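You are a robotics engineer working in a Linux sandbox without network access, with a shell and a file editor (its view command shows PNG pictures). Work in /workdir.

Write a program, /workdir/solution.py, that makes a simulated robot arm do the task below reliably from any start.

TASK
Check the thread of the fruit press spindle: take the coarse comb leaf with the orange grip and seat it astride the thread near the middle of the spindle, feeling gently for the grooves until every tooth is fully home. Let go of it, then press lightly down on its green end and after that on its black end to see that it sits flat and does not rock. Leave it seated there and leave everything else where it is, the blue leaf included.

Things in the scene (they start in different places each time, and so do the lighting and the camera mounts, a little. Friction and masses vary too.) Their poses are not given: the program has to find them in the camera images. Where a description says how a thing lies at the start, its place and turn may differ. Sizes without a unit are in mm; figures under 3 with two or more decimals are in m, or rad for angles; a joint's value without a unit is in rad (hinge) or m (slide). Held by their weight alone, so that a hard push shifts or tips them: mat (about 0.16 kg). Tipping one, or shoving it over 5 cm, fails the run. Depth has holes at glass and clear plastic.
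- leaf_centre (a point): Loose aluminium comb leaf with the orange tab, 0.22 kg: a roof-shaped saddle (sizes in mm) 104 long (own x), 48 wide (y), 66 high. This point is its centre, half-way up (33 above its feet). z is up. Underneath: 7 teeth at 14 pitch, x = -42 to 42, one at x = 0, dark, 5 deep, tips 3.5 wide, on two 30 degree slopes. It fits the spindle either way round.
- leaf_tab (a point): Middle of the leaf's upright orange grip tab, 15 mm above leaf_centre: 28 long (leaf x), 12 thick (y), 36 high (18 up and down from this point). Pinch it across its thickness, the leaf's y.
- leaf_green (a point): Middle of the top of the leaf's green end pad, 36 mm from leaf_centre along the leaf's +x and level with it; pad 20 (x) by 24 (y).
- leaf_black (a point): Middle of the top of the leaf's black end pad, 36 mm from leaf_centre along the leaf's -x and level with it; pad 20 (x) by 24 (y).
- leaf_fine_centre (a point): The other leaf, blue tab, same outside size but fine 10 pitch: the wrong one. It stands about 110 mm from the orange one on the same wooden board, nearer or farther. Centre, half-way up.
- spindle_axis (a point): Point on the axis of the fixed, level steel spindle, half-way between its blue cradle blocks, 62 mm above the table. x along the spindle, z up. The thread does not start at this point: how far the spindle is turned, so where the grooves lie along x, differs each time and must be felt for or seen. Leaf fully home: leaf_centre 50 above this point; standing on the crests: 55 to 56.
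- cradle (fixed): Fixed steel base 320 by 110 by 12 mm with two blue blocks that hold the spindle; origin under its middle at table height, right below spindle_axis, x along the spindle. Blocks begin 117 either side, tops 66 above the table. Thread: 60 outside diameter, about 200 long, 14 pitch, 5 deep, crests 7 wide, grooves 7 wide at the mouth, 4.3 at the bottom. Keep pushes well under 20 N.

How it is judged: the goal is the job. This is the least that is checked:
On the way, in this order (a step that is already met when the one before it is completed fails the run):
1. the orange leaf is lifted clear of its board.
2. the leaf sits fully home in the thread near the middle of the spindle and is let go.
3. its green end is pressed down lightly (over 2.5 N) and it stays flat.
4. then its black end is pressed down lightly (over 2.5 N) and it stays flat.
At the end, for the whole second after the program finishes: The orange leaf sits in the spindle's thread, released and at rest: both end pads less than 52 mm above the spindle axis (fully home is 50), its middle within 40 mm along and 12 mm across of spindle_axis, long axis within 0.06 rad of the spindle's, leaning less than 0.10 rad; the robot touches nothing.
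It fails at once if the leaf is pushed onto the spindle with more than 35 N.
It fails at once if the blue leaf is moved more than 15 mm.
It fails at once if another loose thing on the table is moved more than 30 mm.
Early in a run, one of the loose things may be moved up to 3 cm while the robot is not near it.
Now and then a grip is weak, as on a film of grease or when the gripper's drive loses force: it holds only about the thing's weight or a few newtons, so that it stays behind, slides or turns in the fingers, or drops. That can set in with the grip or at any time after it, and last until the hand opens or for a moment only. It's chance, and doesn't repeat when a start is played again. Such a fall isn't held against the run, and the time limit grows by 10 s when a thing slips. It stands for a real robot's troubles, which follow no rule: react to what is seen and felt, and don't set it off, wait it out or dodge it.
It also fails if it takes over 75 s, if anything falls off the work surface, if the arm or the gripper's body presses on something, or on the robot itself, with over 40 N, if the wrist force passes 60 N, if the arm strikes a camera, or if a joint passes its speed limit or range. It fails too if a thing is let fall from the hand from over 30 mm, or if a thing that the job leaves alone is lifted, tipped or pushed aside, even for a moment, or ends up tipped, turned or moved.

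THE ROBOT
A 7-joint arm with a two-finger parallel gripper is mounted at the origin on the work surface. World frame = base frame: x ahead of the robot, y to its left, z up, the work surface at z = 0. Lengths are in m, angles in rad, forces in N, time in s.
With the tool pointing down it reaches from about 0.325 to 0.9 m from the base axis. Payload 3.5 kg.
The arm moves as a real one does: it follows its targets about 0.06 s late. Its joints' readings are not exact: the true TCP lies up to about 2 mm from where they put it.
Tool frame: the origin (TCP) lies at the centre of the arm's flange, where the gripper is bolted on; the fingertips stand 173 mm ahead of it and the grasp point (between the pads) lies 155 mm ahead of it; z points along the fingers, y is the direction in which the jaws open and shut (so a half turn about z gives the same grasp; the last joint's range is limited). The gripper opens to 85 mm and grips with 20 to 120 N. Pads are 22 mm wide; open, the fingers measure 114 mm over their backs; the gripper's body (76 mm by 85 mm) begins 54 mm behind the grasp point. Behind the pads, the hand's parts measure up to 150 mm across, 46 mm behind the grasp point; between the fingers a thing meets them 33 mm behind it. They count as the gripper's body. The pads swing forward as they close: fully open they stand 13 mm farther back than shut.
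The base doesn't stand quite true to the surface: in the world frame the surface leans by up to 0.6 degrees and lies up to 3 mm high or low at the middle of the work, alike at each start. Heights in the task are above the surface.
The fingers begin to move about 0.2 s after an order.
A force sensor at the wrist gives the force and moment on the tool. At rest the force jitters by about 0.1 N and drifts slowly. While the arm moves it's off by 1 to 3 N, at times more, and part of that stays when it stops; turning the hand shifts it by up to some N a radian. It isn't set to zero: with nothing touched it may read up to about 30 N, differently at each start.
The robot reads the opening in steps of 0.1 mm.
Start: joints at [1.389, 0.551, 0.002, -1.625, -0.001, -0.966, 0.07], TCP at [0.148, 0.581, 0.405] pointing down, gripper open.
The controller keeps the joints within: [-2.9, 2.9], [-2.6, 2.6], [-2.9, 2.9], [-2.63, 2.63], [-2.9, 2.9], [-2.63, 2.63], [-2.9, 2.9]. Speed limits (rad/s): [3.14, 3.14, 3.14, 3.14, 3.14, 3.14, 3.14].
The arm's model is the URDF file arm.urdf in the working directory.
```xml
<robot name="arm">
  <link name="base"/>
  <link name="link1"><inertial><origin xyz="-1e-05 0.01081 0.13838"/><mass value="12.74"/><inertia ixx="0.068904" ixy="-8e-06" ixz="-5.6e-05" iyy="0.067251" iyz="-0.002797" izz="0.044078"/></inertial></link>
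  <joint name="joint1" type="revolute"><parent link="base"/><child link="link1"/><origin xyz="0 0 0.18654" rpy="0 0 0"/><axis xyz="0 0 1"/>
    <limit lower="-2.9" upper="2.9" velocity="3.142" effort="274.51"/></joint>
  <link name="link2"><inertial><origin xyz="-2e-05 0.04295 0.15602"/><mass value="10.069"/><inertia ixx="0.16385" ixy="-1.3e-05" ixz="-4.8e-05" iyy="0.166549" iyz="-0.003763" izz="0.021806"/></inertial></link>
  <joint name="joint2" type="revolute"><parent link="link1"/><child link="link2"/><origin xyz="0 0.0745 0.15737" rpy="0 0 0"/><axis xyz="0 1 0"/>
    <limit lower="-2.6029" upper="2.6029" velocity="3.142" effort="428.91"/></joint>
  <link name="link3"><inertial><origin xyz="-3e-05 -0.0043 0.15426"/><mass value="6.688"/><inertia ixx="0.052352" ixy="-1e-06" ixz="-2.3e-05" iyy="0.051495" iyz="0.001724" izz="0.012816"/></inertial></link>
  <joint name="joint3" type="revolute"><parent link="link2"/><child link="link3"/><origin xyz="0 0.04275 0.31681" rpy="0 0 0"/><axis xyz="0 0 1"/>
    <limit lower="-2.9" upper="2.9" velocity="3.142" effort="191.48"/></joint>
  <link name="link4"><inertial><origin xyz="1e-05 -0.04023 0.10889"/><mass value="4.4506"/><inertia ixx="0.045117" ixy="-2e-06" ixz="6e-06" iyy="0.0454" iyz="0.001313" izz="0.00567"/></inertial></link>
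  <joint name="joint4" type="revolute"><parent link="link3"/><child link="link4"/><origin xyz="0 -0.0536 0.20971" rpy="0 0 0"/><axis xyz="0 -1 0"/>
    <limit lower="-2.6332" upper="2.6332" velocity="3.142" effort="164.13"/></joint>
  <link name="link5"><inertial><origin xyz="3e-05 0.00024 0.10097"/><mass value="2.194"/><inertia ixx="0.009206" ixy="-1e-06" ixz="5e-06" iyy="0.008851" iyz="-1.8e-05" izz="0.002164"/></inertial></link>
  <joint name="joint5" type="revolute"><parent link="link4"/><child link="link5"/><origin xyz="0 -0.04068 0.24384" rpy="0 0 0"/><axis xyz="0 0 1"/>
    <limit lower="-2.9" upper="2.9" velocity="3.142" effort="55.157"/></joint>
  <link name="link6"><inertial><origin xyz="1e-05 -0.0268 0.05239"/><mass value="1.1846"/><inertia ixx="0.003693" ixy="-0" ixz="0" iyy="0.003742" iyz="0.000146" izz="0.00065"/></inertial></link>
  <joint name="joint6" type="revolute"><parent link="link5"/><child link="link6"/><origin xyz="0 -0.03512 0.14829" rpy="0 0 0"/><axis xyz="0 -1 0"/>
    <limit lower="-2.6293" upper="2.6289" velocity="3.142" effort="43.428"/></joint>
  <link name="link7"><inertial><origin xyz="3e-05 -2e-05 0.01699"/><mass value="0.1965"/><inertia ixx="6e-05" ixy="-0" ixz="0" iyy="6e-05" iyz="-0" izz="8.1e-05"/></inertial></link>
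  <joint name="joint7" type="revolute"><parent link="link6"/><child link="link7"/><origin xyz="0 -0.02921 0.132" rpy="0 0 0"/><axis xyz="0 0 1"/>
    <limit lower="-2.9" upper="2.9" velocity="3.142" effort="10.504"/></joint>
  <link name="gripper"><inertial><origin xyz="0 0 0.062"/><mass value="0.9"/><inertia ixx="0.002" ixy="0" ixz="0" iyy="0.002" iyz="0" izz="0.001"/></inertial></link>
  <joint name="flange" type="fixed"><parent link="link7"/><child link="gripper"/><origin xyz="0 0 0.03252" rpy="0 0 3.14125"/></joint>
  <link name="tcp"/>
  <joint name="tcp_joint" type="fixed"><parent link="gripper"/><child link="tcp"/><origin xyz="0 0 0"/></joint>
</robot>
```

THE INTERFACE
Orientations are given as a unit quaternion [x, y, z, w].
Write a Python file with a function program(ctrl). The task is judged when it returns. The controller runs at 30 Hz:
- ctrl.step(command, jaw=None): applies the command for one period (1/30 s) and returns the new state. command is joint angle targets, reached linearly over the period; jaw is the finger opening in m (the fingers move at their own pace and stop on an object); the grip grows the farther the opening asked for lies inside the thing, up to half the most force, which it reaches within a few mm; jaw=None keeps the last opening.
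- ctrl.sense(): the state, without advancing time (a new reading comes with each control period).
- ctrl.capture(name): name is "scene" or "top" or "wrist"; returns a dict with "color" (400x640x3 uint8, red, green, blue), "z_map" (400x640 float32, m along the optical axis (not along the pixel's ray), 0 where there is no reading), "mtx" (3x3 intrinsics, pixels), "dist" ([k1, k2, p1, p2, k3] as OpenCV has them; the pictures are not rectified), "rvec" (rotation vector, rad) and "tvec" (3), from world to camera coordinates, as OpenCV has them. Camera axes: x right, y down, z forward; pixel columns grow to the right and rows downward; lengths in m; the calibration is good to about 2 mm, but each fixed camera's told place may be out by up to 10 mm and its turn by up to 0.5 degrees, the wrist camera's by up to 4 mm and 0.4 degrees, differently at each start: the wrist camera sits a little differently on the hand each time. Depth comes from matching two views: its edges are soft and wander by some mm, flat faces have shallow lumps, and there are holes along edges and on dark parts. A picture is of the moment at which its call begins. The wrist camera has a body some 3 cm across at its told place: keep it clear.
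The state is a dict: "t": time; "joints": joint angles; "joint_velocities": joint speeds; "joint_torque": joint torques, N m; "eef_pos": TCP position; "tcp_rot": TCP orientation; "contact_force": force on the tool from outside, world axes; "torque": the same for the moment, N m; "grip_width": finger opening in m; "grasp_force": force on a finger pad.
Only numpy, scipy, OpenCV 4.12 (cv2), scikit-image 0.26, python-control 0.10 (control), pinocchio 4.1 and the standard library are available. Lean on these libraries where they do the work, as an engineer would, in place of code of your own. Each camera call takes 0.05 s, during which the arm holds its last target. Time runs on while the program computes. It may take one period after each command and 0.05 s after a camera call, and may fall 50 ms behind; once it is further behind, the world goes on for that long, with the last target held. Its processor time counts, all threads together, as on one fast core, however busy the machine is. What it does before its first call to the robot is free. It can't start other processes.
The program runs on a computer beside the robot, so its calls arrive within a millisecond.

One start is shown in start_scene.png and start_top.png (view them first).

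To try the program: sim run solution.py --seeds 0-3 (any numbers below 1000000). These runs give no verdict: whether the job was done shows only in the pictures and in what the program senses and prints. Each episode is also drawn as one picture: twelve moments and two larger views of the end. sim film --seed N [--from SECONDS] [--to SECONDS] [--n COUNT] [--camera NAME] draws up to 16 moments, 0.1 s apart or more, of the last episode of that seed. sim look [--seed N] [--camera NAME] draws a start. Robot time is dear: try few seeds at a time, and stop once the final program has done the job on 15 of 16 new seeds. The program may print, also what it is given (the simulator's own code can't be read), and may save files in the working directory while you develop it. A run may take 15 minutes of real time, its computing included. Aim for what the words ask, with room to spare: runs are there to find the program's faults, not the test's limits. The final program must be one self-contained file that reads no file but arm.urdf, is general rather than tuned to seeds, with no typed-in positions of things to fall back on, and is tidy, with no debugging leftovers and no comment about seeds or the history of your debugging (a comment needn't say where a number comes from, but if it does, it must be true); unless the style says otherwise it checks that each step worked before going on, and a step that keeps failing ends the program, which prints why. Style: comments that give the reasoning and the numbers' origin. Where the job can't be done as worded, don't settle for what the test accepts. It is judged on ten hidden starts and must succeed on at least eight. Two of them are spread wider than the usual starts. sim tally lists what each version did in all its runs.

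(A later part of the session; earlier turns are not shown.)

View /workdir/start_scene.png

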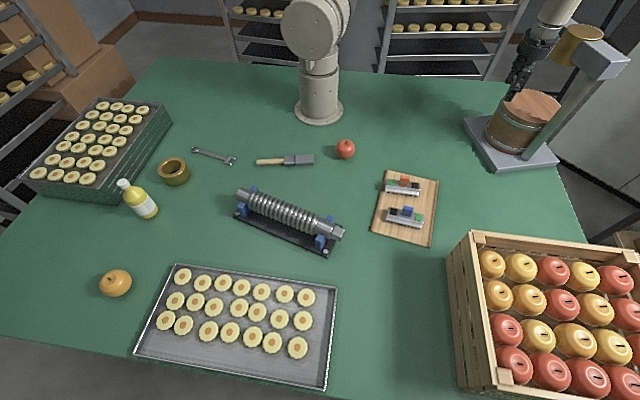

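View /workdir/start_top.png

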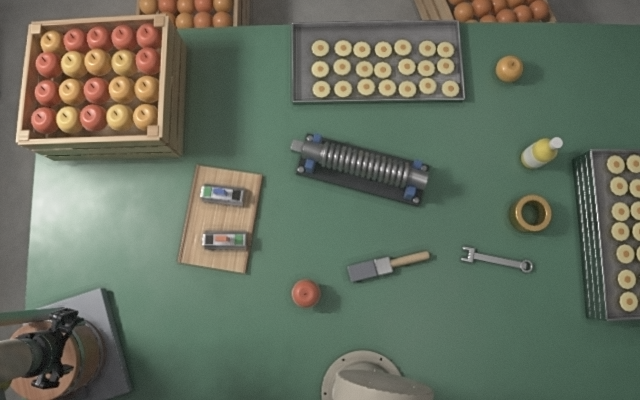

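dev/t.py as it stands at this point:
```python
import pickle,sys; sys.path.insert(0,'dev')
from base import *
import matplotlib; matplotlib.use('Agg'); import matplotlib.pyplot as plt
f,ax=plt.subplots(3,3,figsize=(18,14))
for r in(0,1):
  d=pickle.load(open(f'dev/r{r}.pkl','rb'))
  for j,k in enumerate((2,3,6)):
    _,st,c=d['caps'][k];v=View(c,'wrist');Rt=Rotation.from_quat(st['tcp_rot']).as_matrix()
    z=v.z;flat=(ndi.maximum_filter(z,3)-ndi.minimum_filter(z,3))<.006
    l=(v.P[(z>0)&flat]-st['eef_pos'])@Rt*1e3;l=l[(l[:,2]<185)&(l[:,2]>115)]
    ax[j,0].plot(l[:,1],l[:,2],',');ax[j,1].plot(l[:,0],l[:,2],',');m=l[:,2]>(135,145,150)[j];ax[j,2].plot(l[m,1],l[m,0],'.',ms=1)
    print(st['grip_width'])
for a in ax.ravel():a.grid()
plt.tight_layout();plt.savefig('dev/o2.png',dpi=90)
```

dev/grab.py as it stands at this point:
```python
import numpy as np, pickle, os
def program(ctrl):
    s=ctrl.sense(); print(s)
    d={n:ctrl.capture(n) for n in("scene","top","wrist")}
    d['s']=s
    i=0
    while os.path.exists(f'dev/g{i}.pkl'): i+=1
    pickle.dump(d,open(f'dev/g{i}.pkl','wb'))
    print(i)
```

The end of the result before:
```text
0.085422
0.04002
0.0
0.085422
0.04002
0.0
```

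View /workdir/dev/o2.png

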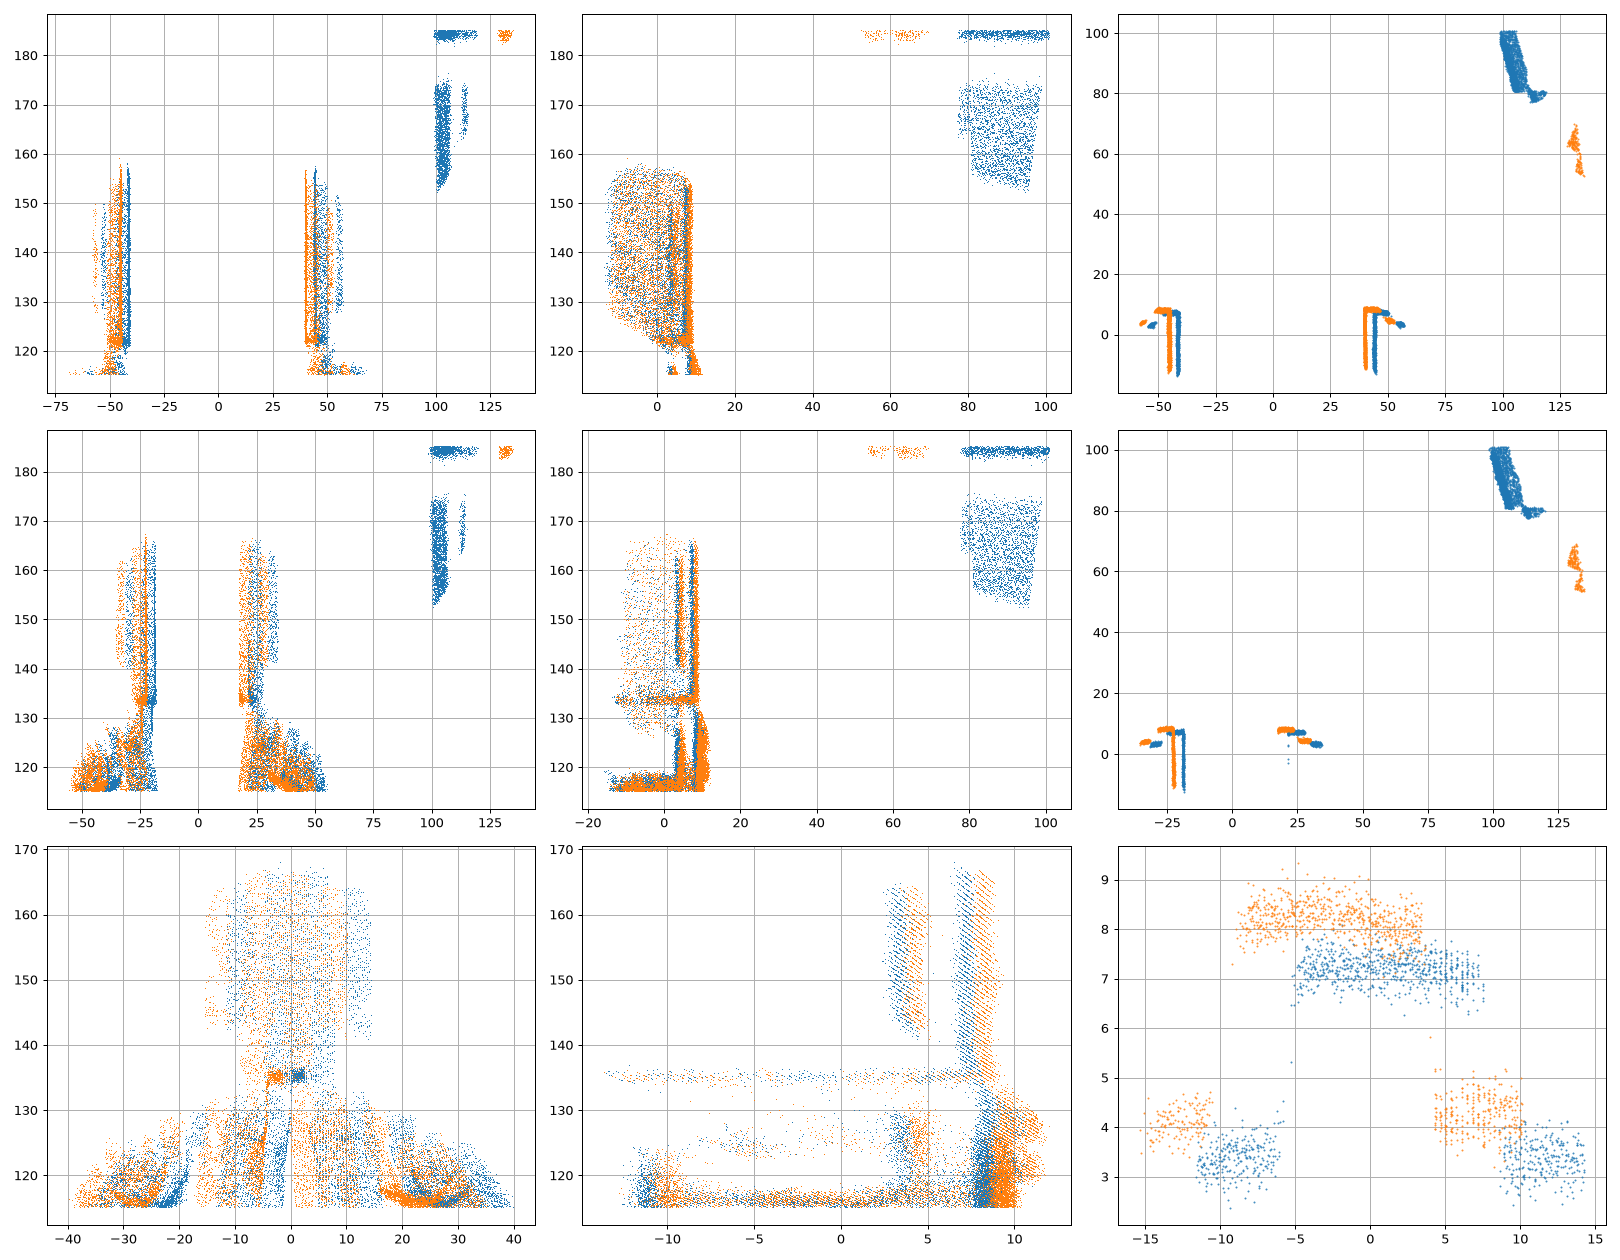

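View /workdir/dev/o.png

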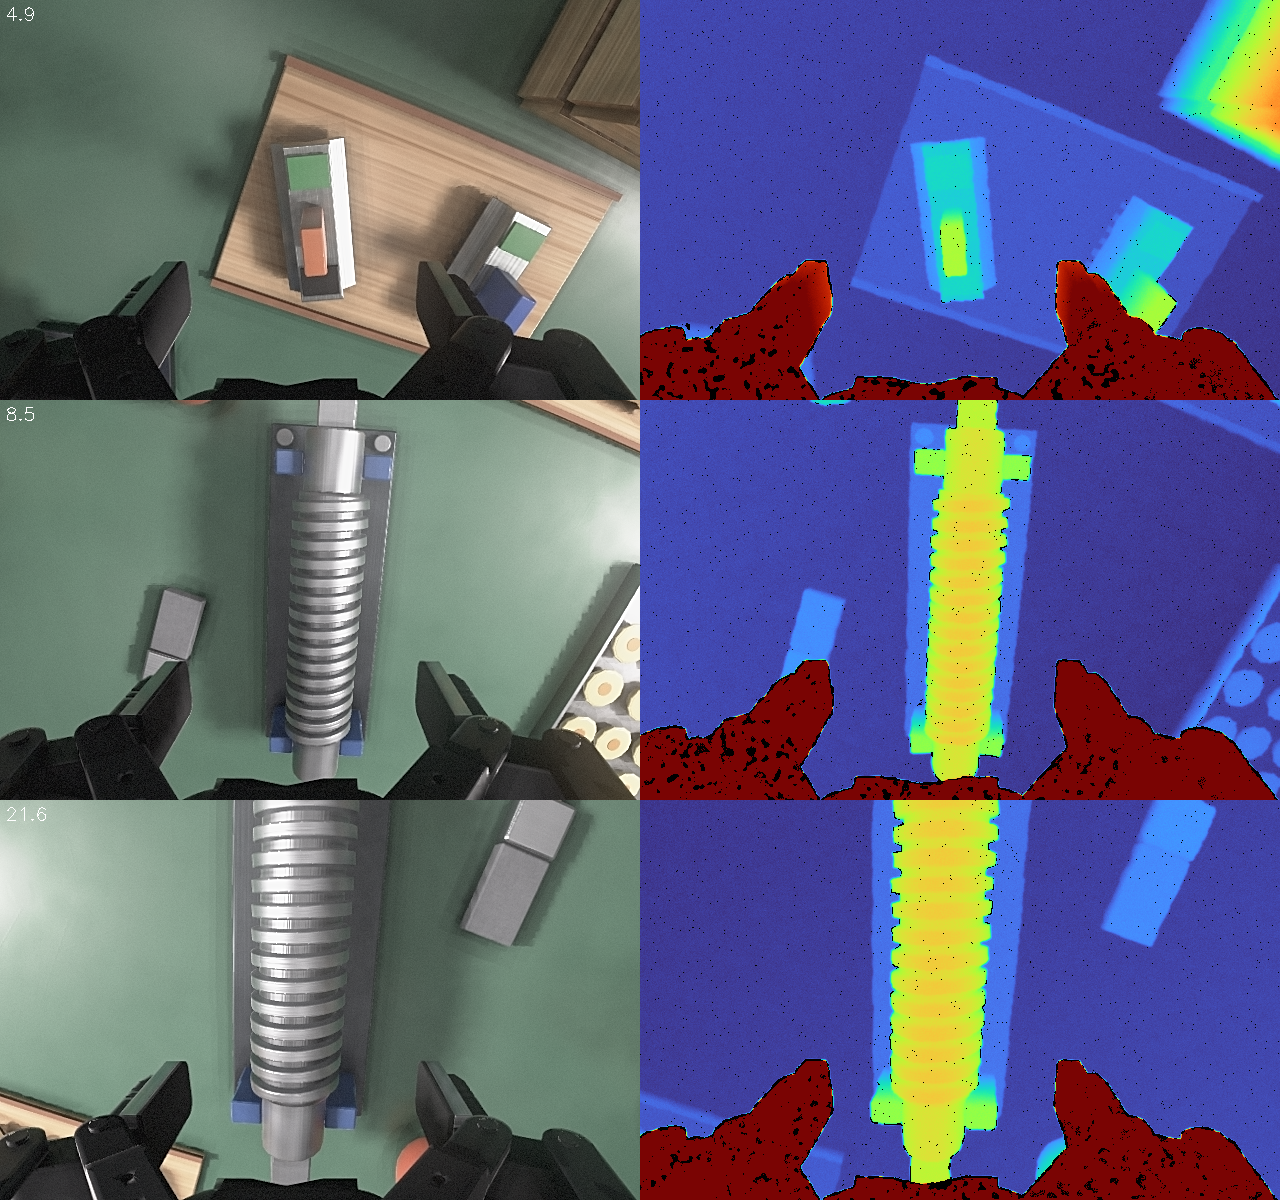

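```bash
cd /workdir; cat > solution.py <<'E'
"""Seat the orange comb leaf in the spindle's thread and check that it does not rock.

The fixed cameras give rough places. The wrist camera's depth picture is then
fitted with shape models of the leaf and of the thread. Both are measured by the
same camera in the same picture, so errors of its mount and of the joint readings
cancel. The last millimetres are felt with the wrist force sensor.

Lengths are in m, angles in rad, forces in N, times in s. Poses are pin.SE3.
"""
import cv2
import numpy as np
import pinocchio as pin
from scipy import ndimage
from scipy.optimize import least_squares

DT = 1 / 30
UP = np.array([0.0, 0.0, 1.0])

# Sizes from the task description.
PITCH = 0.014
CREST_RADIUS, ROOT_RADIUS = 0.030, 0.025
AXIS_HEIGHT = 0.062      # spindle axis above the table
HOME = 0.050             # leaf centre above the axis when fully home
HALF_HEIGHT = 0.033      # leaf centre to its feet, and to the top of its tab
PAD_X = 0.036            # leaf centre to the middle of each end pad
TAB_THICKNESS = 0.012
FINGERTIP = 0.173        # flange to the tips of the shut fingers
FINGER_HALF_WIDTH = 0.011

# The fingertips stop 6 mm above the end pads' level: 27 mm of the tab is held.
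GRIP_REACH = FINGERTIP + 0.006
# 14 mm of room each side of the tab, yet narrow enough to miss the blue leaf.
JAW_OPEN = 0.040
# Flange above the leaf centre for a look: the fingertips clear the tab by 3 cm.
LOOK_REACH = 0.236
# The leaf's feet are carried 25 mm above the thread's top, so that it still
# clears the spindle if it slides most of the way out of the fingers.
CARRY_HEIGHT = AXIS_HEIGHT + CREST_RADIUS + 0.025 + HALF_HEIGHT
# Home and on-the-crests differ by 5 mm; up to this much above home counts as home.
HOME_TOLERANCE = 0.0015
SEAT_FORCE = 4.0         # on top of the leaf's weight; far below the 20 N allowed
PRESS_FORCE = 5.5        # about twice the 2.5 N asked for, and still light
BUMP_FORCE = 9.0         # three times the sensor's usual error in motion
ATTEMPTS = 5
LAST_ATTEMPT_TIME = 62.0


class Failure(Exception):
    """The job cannot go on."""


class Retry(Exception):
    """A step did not work; let go, look again and repeat."""


def shift(x=0.0, y=0.0, z=0.0):
    return pin.SE3(np.eye(3), np.array([x, y, z], float))


def upright(position, yaw):
    return pin.SE3(pin.rpy.rpyToMatrix(0.0, 0.0, yaw), np.array(position, float))


def raised(pose, height):
    return shift(z=height) * pose


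def hand_over(pose, reach):
    """Flange pose `reach` above a frame, fingers down its z and jaws across its y."""
    return pose * pin.SE3(np.diag([1.0, -1.0, -1.0]), reach * UP)


def local(pose, points):
    return (points - pose.translation) @ pose.rotation


def yaw_of(pose):
    return np.arctan2(pose.rotation[1, 0], pose.rotation[0, 0])


def tilt_of(pose):
    return np.arccos(min(1.0, pose.rotation[2, 2]))


def thinned(points, count):
    return points[::max(1, len(points) // count)]


# --------------------------------------------------------------------------- vision

class Picture:
    """One capture as a coloured point cloud in the world frame."""

    _rays = {}

    def __init__(self, ctrl, camera, correction=np.zeros(3)):
        shot = ctrl.capture(camera)
        depth = np.asarray(shot["z_map"], np.float32)
        if camera not in self._rays:
            pixels = np.indices(depth.shape, float)[::-1].reshape(2, -1).T
            xy = cv2.undistortPoints(np.ascontiguousarray(pixels)[:, None],
                                     np.array(shot["mtx"]), np.array(shot["dist"]))
            self._rays[camera] = cv2.convertPointsToHomogeneous(xy).reshape(*depth.shape, 3)
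        rotation = cv2.Rodrigues(np.array(shot["rvec"], float))[0]
        self.xyz = ((self._rays[camera] * depth[..., None] - np.ravel(shot["tvec"]))
                    @ rotation + correction)
        self.valid = depth > 0
        self.rgb = shot["color"]
        self.hsv = cv2.cvtColor(self.rgb, cv2.COLOR_RGB2HSV)
        # Depth is smeared across edges, leaving points in mid-air. Keep for fitting
        # only pixels whose neighbours lie within 6 mm in depth.
        step = cv2.morphologyEx(depth, cv2.MORPH_GRADIENT, np.ones((3, 3), np.uint8))
        self.surface = self.xyz[self.valid & (step < 0.006)]

    def coloured(self, hues, saturation):
        mask = cv2.inRange(self.hsv, (hues[0], saturation, 40), (hues[1], 255, 255))
        return self.valid & (mask > 0)

    def blue(self):
        return self.coloured((100, 125), 60)

    def orange(self):
        return self.coloured((3, 18), 65)

    def blobs(self, mask, min_pixels):
        labels, _ = ndimage.label(mask)
        for index, window in enumerate(ndimage.find_objects(labels), 1):
            points = self.xyz[window][labels[window] == index]
            if len(points) >= min_pixels:
                yield points

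    def heights(self):
        """Height of each pixel above the table, fitted as a plane to absorb camera tilt."""
        points = thinned(self.xyz[self.valid], 8000)
        plane = np.zeros(3)
        for band in (0.03, 0.01, 0.005):
            design = np.c_[points[:, :2], np.ones(len(points))]
            near = np.abs(points[:, 2] - design @ plane) < band
            plane = np.linalg.lstsq(design[near], points[near, 2], rcond=None)[0]
        return self.xyz[..., 2] - self.xyz[..., :2] @ plane[:2] - plane[2]


def box_distance(points, centre, half):
    d = np.abs(points - centre) - half
    return np.linalg.norm(np.maximum(d, 0), axis=1) + np.minimum(d.max(axis=1), 0)


def leaf_distance(points):
    """Signed distance to the leaf's upper side, in its own frame.

    Tab, pads and outline are from the task; the deck (30 wide, 3 below the pads)
    and the roof's shoulders were measured in wrist depth pictures.
    """
    p = np.c_[np.abs(points[:, :2]), points[:, 2]]
    tab = box_distance(p, (0, 0, 0.015), (0.014, 0.006, 0.018))
    pad = box_distance(p, (PAD_X, 0, -0.003), (0.010, 0.012, 0.003))
    deck = box_distance(p, (0, 0, -0.013), (0.052, 0.015, 0.010))
    slope = 0.5 * (p[:, 1] - 0.020) + 0.866 * (p[:, 2] + 0.0185)
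    roof = np.maximum(box_distance(p, (0, 0, -0.019), (0.052, 0.024, 0.006)), slope)
    return np.minimum.reduce([tab, pad, deck, roof])


def helix_coordinates(points):
    """Radius, and place along the axis once the right-hand helix is unwound to the top."""
    turn = np.arctan2(points[:, 1], points[:, 2]) / (2 * np.pi)
    return np.hypot(points[:, 1], points[:, 2]), points[:, 0] + PITCH * turn


def thread_distance(points):
    """Signed distance to the thread, in a frame on its axis with a groove on top at x = 0."""
    radius, along = helix_coordinates(points)
    off_groove = np.abs((along + PITCH / 2) % PITCH - PITCH / 2)
    # The groove widens from 4.3 to 7 mm over 5 mm: flanks of slope 0.27 (15 degrees).
    flank = 0.965 * (0.00215 + 0.27 * (radius - ROOT_RADIUS) - off_groove)
    return np.minimum(radius - ROOT_RADIUS, np.maximum(radius - CREST_RADIUS, flank))


def fit(distance, points, pose, free, gates):
    """Move `pose` until the points lie on the shape; returns it and those points.

    `free` picks from the frame's (x, y, z, roll, pitch, yaw). Each gate is one
    round that uses only the points within that distance of the shape.
    """
    def moved(values):
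        step = np.zeros(6)
        step[list(free)] = values
        return pin.SE3(pin.exp3(step[3:] / 0.04), step[:3])  # turns as arcs at 4 cm

    for gate in gates:
        near = local(pose, points)
        near = thinned(near[np.abs(distance(near)) < gate], 1500)
        if len(near) < 100:
            return pose, near[:0]
        result = least_squares(lambda v: 1e3 * distance(local(moved(v / 1e3), near)),
                               np.zeros(len(free)), loss="soft_l1", f_scale=1e3 * gate / 5,
                               xtol=1e-3, ftol=1e-4, max_nfev=15)
        pose = pose * moved(result.x / 1e3)
    near = local(pose, points)
    return pose, near[np.abs(distance(near)) < 0.0012]


def spot_spindle(picture):
    """Rough spindle pose: a long narrow ridge of the right height with blue at both ends."""
    height = picture.heights()
    ridge = picture.valid & (height > 0.070) & (height < 0.105) & (picture.hsv[..., 1] < 80)
    ridge = ndimage.binary_closing(ridge, iterations=2) & picture.valid & (height > 0.05)
    blue = picture.xyz[picture.blue() & (height > 0.04) & (height < 0.08)]
    for points in picture.blobs(ridge, 300):
        centre = np.median(points, axis=0)
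        direction = np.linalg.eigh(np.cov(points[:, :2].T))[1][:, 1]
        pose = upright([*centre[:2], AXIS_HEIGHT], np.arctan2(direction[1], direction[0]))
        low, high = np.percentile(local(pose, points), [3, 97], axis=0)
        if 0.18 < high[0] - low[0] < 0.36 and high[1] - low[1] < 0.09:
            middle = cradle_middle(local(pose, blue))
            if middle is not None:
                return pose * shift(x=middle)
    return None


def cradle_middle(blue):
    """x half-way between the cradle blocks, from blue points in a spindle frame."""
    x = blue[(np.abs(blue[:, 1]) < 0.06) & (np.abs(blue[:, 0]) < 0.19), 0]
    ends = [x[x > 0.07], x[x < -0.07]]
    if min(map(len, ends)) < 4:
        return None
    return np.mean([np.median(end) for end in ends])


def thread_points(points, spindle, margin):
    """The points on the upper side of the thread, short of its ends at +-100 mm."""
    p = local(spindle, points)
    return points[(np.abs(p[:, 0]) < 0.088) & (p[:, 2] > 0.008)
                  & (p[:, 1] ** 2 + p[:, 2] ** 2 < (CREST_RADIUS + margin) ** 2)]


def measure_spindle(picture, rough):
    """Frame on the axis under the groove nearest the spindle's middle, or None."""
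    # A plain cylinder of the thread's mean visible radius finds the axis.
    pose, _ = fit(lambda p: np.hypot(p[:, 1], p[:, 2]) - 0.028,
                  thread_points(thinned(picture.surface, 60000), rough, 0.03),
                  rough, (1, 2, 5), (0.03, 0.008))
    blue = local(pose, picture.xyz[picture.blue()])
    middle = cradle_middle(blue[np.abs(blue[:, 2] - 0.004) < 0.004])  # the blocks' tops
    if middle is None:
        return None
    pose = pose * shift(x=middle)
    # The phase of the radius' ripple at the pitch says where the grooves lie.
    points = thread_points(picture.surface, pose, 0.004)
    if len(points) < 1000:
        return None
    radius, along = helix_coordinates(local(pose, points))
    ripple = np.sum((radius.mean() - radius) * np.exp(2j * np.pi * along / PITCH))
    pose = pose * shift(x=np.angle(ripple) * PITCH / (2 * np.pi))
    pose, on_thread = fit(thread_distance, points, pose, (0, 1, 2, 4, 5), (0.004, 0.002))
    return pose if len(on_thread) > 0.6 * len(points) else None


def remeasure_spindle(picture, spindle, leaf):
    """The spindle's place from the thread that shows beside the leaf in this picture."""
    points = thread_points(picture.surface, spindle, 0.004)
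    points = points[leaf_distance(local(leaf, points)) > 0.005]
    pose, on_thread = fit(thread_distance, points, spindle, (0, 1, 2), (0.003, 0.002))
    return pose if len(on_thread) > max(300, 0.6 * len(points)) else spindle


def spot_leaf(picture):
    """Rough pose of the orange leaf: a small orange top over a long narrow deck.

    Apples, crates and the board are orange too, but have no such shape about them.
    """
    z = picture.xyz[..., 2]
    cloud = thinned(picture.xyz[picture.valid & (z > -0.03) & (z < 0.17)], 100000)
    best, best_score = None, 0.45
    for blob in picture.blobs(picture.orange() & (z > 0.045) & (z < 0.17), 5):
        top = np.percentile(blob[:, 2], 85)
        crown = blob[blob[:, 2] > top - 0.008]
        if np.ptp(np.percentile(crown[:, :2], [5, 95], axis=0), axis=0).max() > 0.04:
            continue
        centre = np.r_[np.median(crown[:, :2], axis=0), top - HALF_HEIGHT]
        around = cloud[(np.abs(cloud[:, 0] - centre[0]) < 0.06)
                       & (np.abs(cloud[:, 1] - centre[1]) < 0.06)]
        around = thinned(around, 2000)
        yaws = np.linspace(0, np.pi, 36, endpoint=False)
        scores = np.array([outline_score(local(upright(centre, yaw), around)) for yaw in yaws])
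        if scores.max() > best_score:
            best_score = scores.max()
            weights = np.maximum(scores - 0.7 * best_score, 0)
            best = upright(centre, np.angle(weights @ np.exp(2j * yaws)) / 2)
    return best


def outline_score(points):
    """0 to 1: both ends are at deck height and the ground falls away on both sides."""
    x, y, z = points.T
    score = 1.0
    for side in (1, -1):
        end = (np.abs(side * x - PAD_X) < 0.013) & (np.abs(y) < 0.011)
        flank = (np.abs(x) < 0.045) & (np.abs(side * y - 0.030) < 0.008)
        score *= np.sum(np.abs(z[end]) < 0.012) / max(end.sum(), 1)
        score *= (np.sum(z[flank] < -0.010) + 1) / (flank.sum() + 1)
    return score


def measure_leaf(points, guess):
    """The leaf's pose from wrist camera points near a guess, or None if it is not there."""
    p = local(guess, points)
    # Leaving out all below the roof keeps the board or the spindle out of the fit.
    points = thinned(points[(np.abs(p[:, 0]) < 0.07) & (np.abs(p[:, 1]) < 0.036)
                            & (p[:, 2] > -0.023) & (p[:, 2] < 0.05)], 5000)
    pose, on_leaf = fit(leaf_distance, points, guess, range(6), (0.012, 0.005, 0.002))
    if len(on_leaf) < 300:
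        return None
    # A true fit explains nearly all that is seen over the deck, and includes the tab.
    p = local(pose, points)
    over_deck = (np.abs(p[:, 0]) < 0.05) & (np.abs(p[:, 1]) < 0.013)
    explained = np.mean(np.abs(leaf_distance(p[over_deck])) < 0.0015)
    return pose if explained > 0.8 and np.sum(on_leaf[:, 2] > 0.004) > 20 else None


def green_side(picture, leaf):
    """+1 if the green pad lies along the leaf frame's +x, otherwise -1."""
    p = local(leaf, picture.xyz[picture.valid])
    rgb = picture.rgb[picture.valid].astype(float)
    greenness = []
    for side in (1, -1):
        pad = rgb[np.all(np.abs(p - (side * PAD_X, 0, 0)) < (0.009, 0.011, 0.003), axis=1)]
        greenness.append(np.median(pad @ (-0.5, 1, -0.5)) if len(pad) else 0.0)
    if abs(greenness[0] - greenness[1]) < 8:
        raise Retry("cannot tell the green end from the black end")
    return 1 if greenness[0] > greenness[1] else -1


def camera_error(picture, flange, opening):
    """Shift, in the tool frame, that puts the open finger pads where they must be."""
    p = local(flange, picture.surface)
    p = p[(np.abs(p[:, 0]) < 0.02) & (np.abs(p[:, 2] - 0.143) < 0.010)
          & (np.abs(np.abs(p[:, 1]) - opening / 2) < 0.015)]
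    inner = p[np.abs(p[:, 0] + 0.003) < 0.004, 1]  # only the gripping faces show here
    if min(np.sum(inner > 0), np.sum(inner < 0)) < 10:
        raise Failure("the wrist camera does not see the finger pads")
    middle = (np.median(inner[inner > 0]) + np.median(inner[inner < 0])) / 2
    depth_in_pad = np.abs(p[:, 1] - middle) - opening / 2
    edge = np.median(p[(depth_in_pad > 0.0015) & (depth_in_pad < 0.0055), 0])
    return np.array([FINGER_HALF_WIDTH - edge, -middle, 0.0])


# --------------------------------------------------------------------------- motion

class Arm:
    """Straight-line and force-guided motion of the flange."""

    # Joint 3 stays put: the other six fix the pose, with no drift of the elbow.
    MOVING = [0, 1, 3, 4, 5, 6]

    def __init__(self, ctrl):
        self.ctrl = ctrl
        self.model = pin.buildModelFromUrdf("arm.urdf")
        self.data = self.model.createData()
        self.tcp = self.model.getFrameId("tcp")
        self.state = ctrl.sense()
        self.q = np.array(self.state["joints"], float)
        self.target = self.pose
        self.jaw = None
        self.zero = np.array(self.state["contact_force"], float)
        self.camera_shift = np.zeros(3)

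    @property
    def pose(self):
        return pin.XYZQUATToSE3(np.r_[self.state["eef_pos"], self.state["tcp_rot"]])

    @property
    def force(self):
        return np.array(self.state["contact_force"]) - self.zero

    @property
    def holding(self):
        return abs(self.state["grip_width"] - TAB_THICKNESS) < 0.004

    def solve(self, pose, q):
        q = q.copy()
        for _ in range(20):
            now = pin.forwardKinematics(self.model, self.data, q) or \
                pin.updateFramePlacement(self.model, self.data, self.tcp)
            error = pin.log6(now.actInv(pose)).vector
            if np.abs(error).max() < 1e-6 and np.all(np.abs(q) < self.model.upperPositionLimit - 0.03):
                return q
            jacobian = pin.computeFrameJacobian(self.model, self.data, q, self.tcp)
            q[self.MOVING] += np.linalg.solve(jacobian[:, self.MOVING], error)
        raise Failure(f"the arm cannot reach {np.round(pose.translation, 3)}")

    def step(self, pose):
        self.q, self.target = self.solve(pose, self.q), pose
        self.state = self.ctrl.step(self.q, jaw=self.jaw)

    def wait(self, seconds):
        for _ in range(round(seconds / DT)):
            self.step(self.target)

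    def tare(self):
        """Zero the force at rest: the sensor's offset changes with every move."""
        readings = []
        for _ in range(6):
            self.step(self.target)
            readings.append(self.state["contact_force"])
        self.zero = np.mean(readings, axis=0)

    def set_jaw(self, opening):
        """Order an opening and wait until the fingers have moved and stopped."""
        self.jaw = opening
        self.wait(0.3)  # they start 0.2 s after the order
        for _ in range(15):
            width = self.state["grip_width"]
            self.wait(0.1)
            if abs(self.state["grip_width"] - width) < 0.0002:
                return

    def move(self, goal, speed=0.45, stop=None):
        """Minimum-jerk straight move; returns False if `stop()` cut it short."""
        start = self.target
        travel = goal.translation - start.translation
        # The turn about the vertical goes the way round that suits the last joint.
        spin = self.wrist_angle(start) - self.wrist_angle(goal) + self.bearing(goal) - self.bearing(start)
        lean = pin.log3(start.rotation.T @ pin.exp3(-spin * UP) @ goal.rotation)
        distance, angle = np.linalg.norm(travel), abs(spin) + np.linalg.norm(lean)
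        # Such a move peaks at 1.875 times its mean speed and 5.77 d/T^2. The turn
        # is held to 1.6 rad/s and the acceleration to 1.2 m/s^2.
        duration = max(0.25, 1.875 * distance / speed, 1.875 * angle / 1.6,
                       np.sqrt(5.77 * distance / 1.2))
        for u in np.linspace(0, 1, int(duration / DT) + 2)[1:]:
            s = u ** 3 * (10 - 15 * u + 6 * u * u)
            self.step(pin.SE3(pin.exp3(s * spin * UP) @ start.rotation @ pin.exp3(s * lean),
                              start.translation + s * travel))
            if stop and stop():
                return False
        return True

    @staticmethod
    def bearing(pose):
        return np.arctan2(pose.translation[1], pose.translation[0])

    def wrist_angle(self, pose):
        """Joint 7 for a pose, to within the 0.15 rad that the links' side offsets add."""
        return (self.bearing(pose) - yaw_of(pose) + np.pi) % (2 * np.pi) - np.pi

    def facing(self, pose):
        """The pose or its half turn, whichever the hand reaches with less turning."""
        options = [option for option in (pose, pose * upright((0, 0, 0), np.pi))
                   if abs(self.wrist_angle(option)) < 2.4]
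        return max(options, key=lambda option: np.cos(yaw_of(option) - yaw_of(self.target)))

    def bumped(self):
        return np.linalg.norm(self.force) > BUMP_FORCE

    def push_down(self, force, reach, hold):
        """Creep down until `force` has been borne for `hold` seconds.

        The hand yields sideways, so slopes and flanks can guide what it carries.
        Returns the flange's height at the first touch, or None if nothing bore
        the force within `reach`.
        """
        floor = self.target.translation[2] - reach
        touch, held = None, 0.0
        for _ in range(round((reach / 0.004 + hold + 3.0) / DT)):
            f = self.force
            if touch is None and f[2] > 1.5:
                touch = self.pose.translation[2]
            sideways = np.sign(f[:2]) * np.maximum(np.abs(f[:2]) - 0.8, 0)
            velocity = np.clip(0.0003 * np.r_[sideways, f[2] - force], -0.004, 0.004)
            if touch is None:
                velocity[2] = -0.004
            self.step(shift(*velocity * DT) * self.target)
            held = held + DT if abs(f[2] - force) < 0.3 * force else 0.0
            if held >= hold:
                return touch
            if self.target.translation[2] < floor:
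                break
        return None

    def look(self):
        """A wrist picture, taken once the arm has caught up with its target."""
        self.wait(0.25)
        return Picture(self.ctrl, "wrist", self.pose.rotation @ self.camera_shift)


# --------------------------------------------------------------------------- the job

class Job:
    def __init__(self, ctrl):
        self.ctrl = ctrl
        self.arm = Arm(ctrl)
        self.spindle = None
        self.leaf = None  # latest estimate of the orange leaf's pose

    def say(self, text):
        print(f"[{self.arm.state['t']:5.1f} s] {text}")

    def spot(self, finder):
        for camera in ("top", "scene"):
            pose = finder(Picture(self.ctrl, camera))
            if pose is not None:
                return pose
        return None

    def survey(self):
        """Find both things roughly, then calibrate the wrist camera and measure the thread."""
        arm = self.arm
        rough, self.leaf = self.spot(spot_spindle), self.spot(spot_leaf)
        if rough is None:
            raise Failure("the spindle is not to be seen")
        rough = arm.facing(rough)
        # From here the slanted camera sees both cradle blocks.
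        for reach in (0.33, 0.37, 0.40):
            arm.move(hand_over(rough * shift(x=0.025), reach), speed=0.6)
            arm.camera_shift = arm.camera_shift + camera_error(
                arm.look(), arm.pose, arm.state["grip_width"])
            self.spindle = measure_spindle(arm.look(), rough)
            if self.spindle is not None:
                self.say(f"thread measured at {np.round(self.spindle.translation, 4)}")
                return
        raise Failure("the thread could not be measured")

    def rise(self, height):
        """Go straight up until the flange is at least this high."""
        climb = height - self.arm.target.translation[2]
        if climb > 0:
            self.arm.move(raised(self.arm.target, climb))

    def find_leaf(self):
        """Bring the open hand over the leaf and measure it; returns the picture."""
        arm = self.arm
        arm.jaw = JAW_OPEN
        for attempt in range(4):
            if self.leaf is None:
                self.leaf = self.search_leaf()
            self.leaf = arm.facing(upright(self.leaf.translation, yaw_of(self.leaf)))
            goal = hand_over(self.leaf, LOOK_REACH)
            if np.linalg.norm((goal.translation - arm.target.translation)[:2]) > 0.06:
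                clear = max(goal.translation[2], FINGERTIP + 0.14)  # above spindle and crate
                self.rise(clear)
                arm.move(raised(goal, clear - goal.translation[2]))
            else:
                self.rise(goal.translation[2] - 0.005)
            arm.move(goal)
            picture = arm.look()
            guess = spot_leaf(picture) or self.leaf
            self.leaf = measure_leaf(self.unobscured(picture), arm.facing(guess))
            if self.leaf is not None:
                return picture
        raise Failure("the orange leaf is not standing anywhere it can be measured")

    def search_leaf(self):
        """Look from high up with the wrist camera, then with the fixed ones."""
        self.rise(0.42)
        leaf = spot_leaf(self.arm.look()) or self.spot(spot_leaf)
        if leaf is None:
            # The arm itself may hide it: swing well round to the right of the spindle.
            self.arm.move(upright((0, 0, 0), self.arm.bearing(self.spindle) - 0.5
                                  - self.arm.bearing(self.arm.target)) * self.arm.target)
            leaf = self.spot(spot_leaf)
        if leaf is None:
            raise Failure("no upright orange leaf is to be seen")
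        return leaf

    def unobscured(self, picture):
        """The picture's surface points without those on the fingers."""
        p = local(self.arm.pose, picture.surface)
        fingers = ((np.abs(p[:, 0]) < 0.022) & (p[:, 2] < FINGERTIP + 0.002)
                   & (np.abs(p[:, 1]) > self.arm.state["grip_width"] / 2 - 0.001))
        return picture.surface[~fingers]

    def leaf_in_hand(self, expected):
        """Measure the held leaf; returns its pose in the tool frame and the picture."""
        arm = self.arm
        picture = arm.look()
        if arm.holding:
            points = self.unobscured(picture)
            for slide in (0.0, 0.012, 0.024):  # it may have slid down the fingers
                leaf = measure_leaf(points, arm.pose * shift(z=slide) * expected)
                if leaf is not None:
                    self.leaf = leaf
                    return arm.pose.actInv(leaf), picture
        self.leaf = None
        raise Retry("the leaf is not in the hand")

    def pick(self):
        """Grip the tab and lift the leaf; returns its pose in the tool frame."""
        arm = self.arm
        if tilt_of(self.leaf) > 0.5:
            raise Failure("the leaf leans too far to be picked up")
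        grip = hand_over(self.leaf, GRIP_REACH)
        expected = grip.actInv(self.leaf)
        arm.move(grip * shift(z=-0.04))
        arm.tare()
        if not arm.move(grip, speed=0.06, stop=arm.bumped):
            raise Retry("the fingers met something on the way to the tab")
        arm.set_jaw(0.0)
        if not arm.holding:
            raise Retry("the fingers did not close on the tab")
        # Check the hold while the leaf is too low to come to harm.
        arm.move(raised(grip, 0.015))
        held, _ = self.leaf_in_hand(expected)
        slip = expected.actInv(held)
        if np.linalg.norm(slip.translation) > 0.003 or tilt_of(slip) > 0.06:
            arm.tare()
            arm.push_down(2.0, 0.018, DT)
            raise Retry("the leaf slipped as it was lifted")
        self.say("leaf lifted")
        return held

    def carry(self, goal, speed):
        arm = self.arm
        if not arm.move(goal, speed, stop=lambda: not arm.holding):
            self.leaf = None
            raise Retry("the leaf fell from the fingers")

    def seat(self, held):
        """Carry the leaf over the groove and feel it home."""
        arm = self.arm

        def hand_for(height, along=0.0):
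            return self.spindle * shift(x=along, z=HOME + height) * held.inverse()

        hover = CARRY_HEIGHT - AXIS_HEIGHT - HOME
        if np.linalg.norm((self.leaf.translation - self.spindle.translation)[:2]) < 0.03:
            hover = 0.025  # a second try, already astride the spindle
        climb = hand_for(hover).translation[2] - arm.target.translation[2]
        self.carry(raised(arm.target, max(climb, 0.0)), 0.2)
        self.carry(hand_for(hover), 0.3)
        # Correct the aim twice; the last time the teeth are 4 mm above the crests.
        for height in (0.014, 0.009):
            held, picture = self.leaf_in_hand(held)
            self.spindle = remeasure_spindle(picture, self.spindle, self.leaf)
            arm.tare()
            if not arm.move(hand_for(height), 0.05, stop=arm.bumped):
                raise Retry("the leaf met the spindle too early")
        arm.wait(0.15)
        arm.tare()

        # A tooth enters within 1.75 mm of a groove's middle, so tries 2.5 mm
        # apart over one pitch cannot miss, should the aim by sight be off.
        for along in (0.0, 0.0025, -0.0025, 0.005, -0.005, 0.0075):
            if along:
                self.carry(raised(arm.target, 0.002 + max(0.0, 0.006 - gap)), 0.05)
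                self.carry(hand_for(0.008, along), 0.05)
            touch = arm.push_down(SEAT_FORCE, 0.012, 0.3)
            self.leaf = arm.pose * held
            gap = self.spindle.actInv(self.leaf).translation[2] - HOME
            if touch is None or not arm.holding:
                raise Retry("the leaf gave way in the fingers")
            self.say(f"leaf bears {1e3 * gap:+.1f} mm from home")
            if gap < HOME_TOLERANCE:
                return
        raise Retry("no groove was felt")

    def release(self):
        if self.arm.jaw == 0.0:
            self.arm.set_jaw(JAW_OPEN)

    def is_seated(self, picture):
        """Judge the free leaf against the thread in the same picture, with margin."""
        leaf = self.leaf
        if np.linalg.norm(self.spindle.actInv(leaf).translation - HOME * UP) > 0.03:
            return False
        self.spindle = remeasure_spindle(picture, self.spindle, leaf)
        seat = self.spindle.actInv(leaf)
        ends = [seat.act(np.array([x, 0, 0]))[2] for x in (PAD_X, -PAD_X)]
        skew = abs(seat.rotation[1, 0])
        self.say(f"pads {1e3 * ends[0]:.1f} and {1e3 * ends[1]:.1f} mm above the axis, "
                 f"skew {skew:.3f}, lean {tilt_of(seat):.3f} rad")
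        return max(ends) < HOME + HOME_TOLERANCE and skew < 0.04 and tilt_of(seat) < 0.07

    def press_ends(self, picture):
        """Press the green, then the black pad with the shut fingertips."""
        arm = self.arm
        side = green_side(picture, self.leaf)
        arm.jaw = 0.0
        levels = []
        for name, x in (("green", side * PAD_X), ("black", -side * PAD_X)):
            # The 22 mm wide fingers clear the tab by 11 mm, and push inside the last tooth.
            on_pad = hand_over(self.leaf * shift(x=x), FINGERTIP)
            over_tab = raised(on_pad, HALF_HEIGHT + 0.012)
            arm.move(over_tab)
            arm.tare()
            clear = arm.move(raised(on_pad, 0.005), 0.08, stop=arm.bumped)
            arm.wait(0.15)
            arm.tare()
            touch = arm.push_down(PRESS_FORCE, 0.012, 0.6) if clear else None
            level, force = arm.pose.translation[2], arm.force[2]
            arm.move(over_tab, 0.15)
            if touch is None:
                raise Retry(f"the {name} end did not bear the press")
            self.say(f"{name} end pressed with {force:.1f} N, gave {1e3 * (touch - level):.2f} mm")
            if touch - level > 0.001:
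                raise Retry(f"the {name} end gave way")
            levels.append(level - on_pad.translation[2])
        self.say(f"levels {1e3*np.array(levels)}")
        if np.ptp(levels) > HOME_TOLERANCE:
            raise Retry("the leaf rocks")

    def run(self):
        self.survey()
        pressed = False
        setbacks = 0
        while True:
            try:
                picture = self.find_leaf()
                if not self.is_seated(picture):
                    pressed = False
                    self.seat(self.pick())
                    self.release()
                    picture = self.find_leaf()
                    if not self.is_seated(picture):
                        raise Retry("the leaf is not fully home")
                self.press_ends(picture)
                if not self.is_seated(self.find_leaf()):
                    raise Retry("the leaf moved under the presses")
                self.say("done: the leaf sits flat in the thread")
                return
            except Retry as reason:
                self.say(str(reason))
                self.release()
                setbacks += 1
                if setbacks == ATTEMPTS or self.arm.state["t"] > LAST_ATTEMPT_TIME:
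                    raise Failure(f"no tries or time left after: {reason}")


def program(ctrl):
    job = Job(ctrl)
    try:
        job.run()
    except Failure as reason:
        job.say(f"stopped: {reason}")
E
cat > dev/off.py <<'E'
import pickle,sys,time; sys.path.insert(0,'.')
from solution import *
np.set_printoptions(precision=4,suppress=True,linewidth=170)
class C:
    def __init__(s,c):s.c=c
    def capture(s,n):return s.c
def pic(c,n,corr=np.zeros(3)): return Picture(C(c),n,corr)
def fl(st): return pin.XYZQUATToSE3(np.r_[st['eef_pos'],st['tcp_rot']])
def sh(T): return None if T is None else np.r_[T.translation*1e3,pin.rpy.matrixToRpy(T.rotation)]
def load(r): return pickle.load(open(f'dev/r{r}.pkl','rb'))
E
cat > dev/t.py <<'E'
import sys; sys.path.insert(0,'dev')
from off import *
import matplotlib; matplotlib.use('Agg'); import matplotlib.pyplot as plt
for i in range(4):
  d=pickle.load(open(f'dev/g{i}.pkl','rb'))
  for n in('top','scene'):
    t=time.time();p=pic(d[n],n);t1=time.time();a=spot_spindle(p);t2=time.time();b=spot_leaf(p);print(i,n,sh(a),sh(b),np.diff([t,t1,t2,time.time()]))
  print(camera_error(pic(d['wrist'],'wrist'),fl(d['s']),.0854)*1e3)
f,ax=plt.subplots(2,2,figsize=(18,14))
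for r in(0,1):
  caps=load(r)['caps'];rough=spot_spindle(pic(caps[0][2],'top'))
  ce=camera_error(pic(caps[4][2],'wrist'),fl(caps[4][1]),.0854);print(ce*1e3)
  P=lambda k:pic(caps[k][2],'wrist',fl(caps[k][1]).rotation@ce)
  for k in(4,5,7):
    p=P(k);t=time.time();S=measure_spindle(p,rough);print('sp',sh(S),time.time()-t)
    if k==4:S0=S
    else: print('   re',sh(remeasure_spindle(p,S0,shift(z=1))))
  for k in(1,2,3):
    p=P(k);t=time.time();g=spot_leaf(p);t1=time.time();L=measure_leaf(p.surface,g);print('leaf',sh(g),sh(L),t1-t,time.time()-t1,green_side(p,L))
  l=local(L,p.surface)*1e3;l=l[(abs(l[:,0])<60)&(abs(l[:,1])<30)&(l[:,2]<40)]
  ax[r,0].plot(l[:,0],l[:,2],'.',ms=1);ax[r,1].plot(l[:,1],l[:,2],'.',ms=1)
  Y,Z=np.meshgrid(np.arange(-30,30,.2),np.arange(-35,40,.2))
  for x in(0,36):ax[r,1].contour(Y,Z,leaf_distance(np.c_[0*Y.ravel()+x,Y.ravel(),Z.ravel()]/1e3).reshape(Y.shape),[0],colors='r',linewidths=.5)
for a in ax.ravel():a.grid()
plt.tight_layout();plt.savefig('dev/o2.png',dpi=90)
E
OMP_NUM_THREADS=1 python3 dev/t.py
```

View /workdir/dev/o2.png

```text
0 top [ 459.3743 -161.5048   62.        0.       -0.        1.6205] [486.8777 193.7159  40.7443   0.      -0.       0.5289] [0.051  0.016  0.0858]
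0 scene [ 472.1757 -153.3215   62.        0.       -0.        1.6414] [490.0008 198.6866  34.9785   0.      -0.       0.4805] [0.0387 0.012  0.0947]
[ 0.9341 -0.1356  0.    ]
1 top [ 484.1535 -211.9764   62.        0.       -0.        1.2936] [437.5192 321.4276  45.4996   0.      -0.       1.3675] [0.0065 0.0132 0.0969]
1 scene [ 485.1863 -207.7289   62.        0.       -0.        1.287 ] [426.6978 328.0596  35.7192   0.      -0.       1.3323] [0.0056 0.0111 0.0838]
[ 4.3067 -0.4542  0.    ]
2 top [428.6331  24.3609  62.       0.      -0.       1.8743] [488.1805 331.8312  36.0966   0.       0.      -1.0973] [0.0058 0.0119 0.0707]
2 scene [448.2695  11.4254  62.       0.      -0.       1.8868] [503.5769 324.2863  32.7835   0.       0.      -1.0365] [0.0059 0.0121 0.0454]
[2.7755 2.7358 0.    ]
3 top [470.1036 -54.8117  62.       0.      -0.       1.2242] [456.8151 402.0789  44.6035   0.      -0.       1.312 ] [0.0069 0.0114 0.0646]
3 scene [470.9928 -58.9802  62.       0.      -0.       1.2295] [447.1165 404.4609  47.77     0.      -0.       1.2458] [0.0055 0.0129 0.073 ]
[ 3.67   -1.1642  0.    ]
[ 3.6319 -1.2924  0.    ]
sp [464.8277 -61.3052  60.2189   0.       0.0012   1.2349] 0.020186424255371094
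sp [465.1937 -61.1135  60.5272  -0.       0.0009   1.2331] 0.019731521606445312
   re [465.1651 -61.084   60.5324   0.       0.0012   1.2349]
sp [471.2056 -47.9233  60.4196   0.      -0.0005   1.2339] 0.01889824867248535
   re [466.5576 -61.2256  60.3821   0.       0.0012   1.2349]
leaf [448.6379 405.9424  39.163    0.      -0.       1.2644] [447.8204 404.8537  38.5087   0.0181   0.003    1.2622] 0.013271570205688477 0.07445144653320312 -1
Traceback (most recent call last):
  File "/workdir/dev/t.py", line 19, in <module>
    p=P(k);t=time.time();g=spot_leaf(p);t1=time.time();L=measure_leaf(p.surface,g);print('leaf',sh(g),sh(L),t1-t,time.time()-t1,green_side(p,L))
                                                         ~~~~~~~~~~~~^^^^^^^^^^^^^
  File "/workdir/solution.py", line 306, in measure_leaf
    p = local(guess, points)
  File "/workdir/solution.py", line 74, in local
    return (points - pose.translation) @ pose.rotation
                     ^^^^^^^^^^^^^^^^
AttributeError: 'NoneType' object has no attribute 'translation'
```

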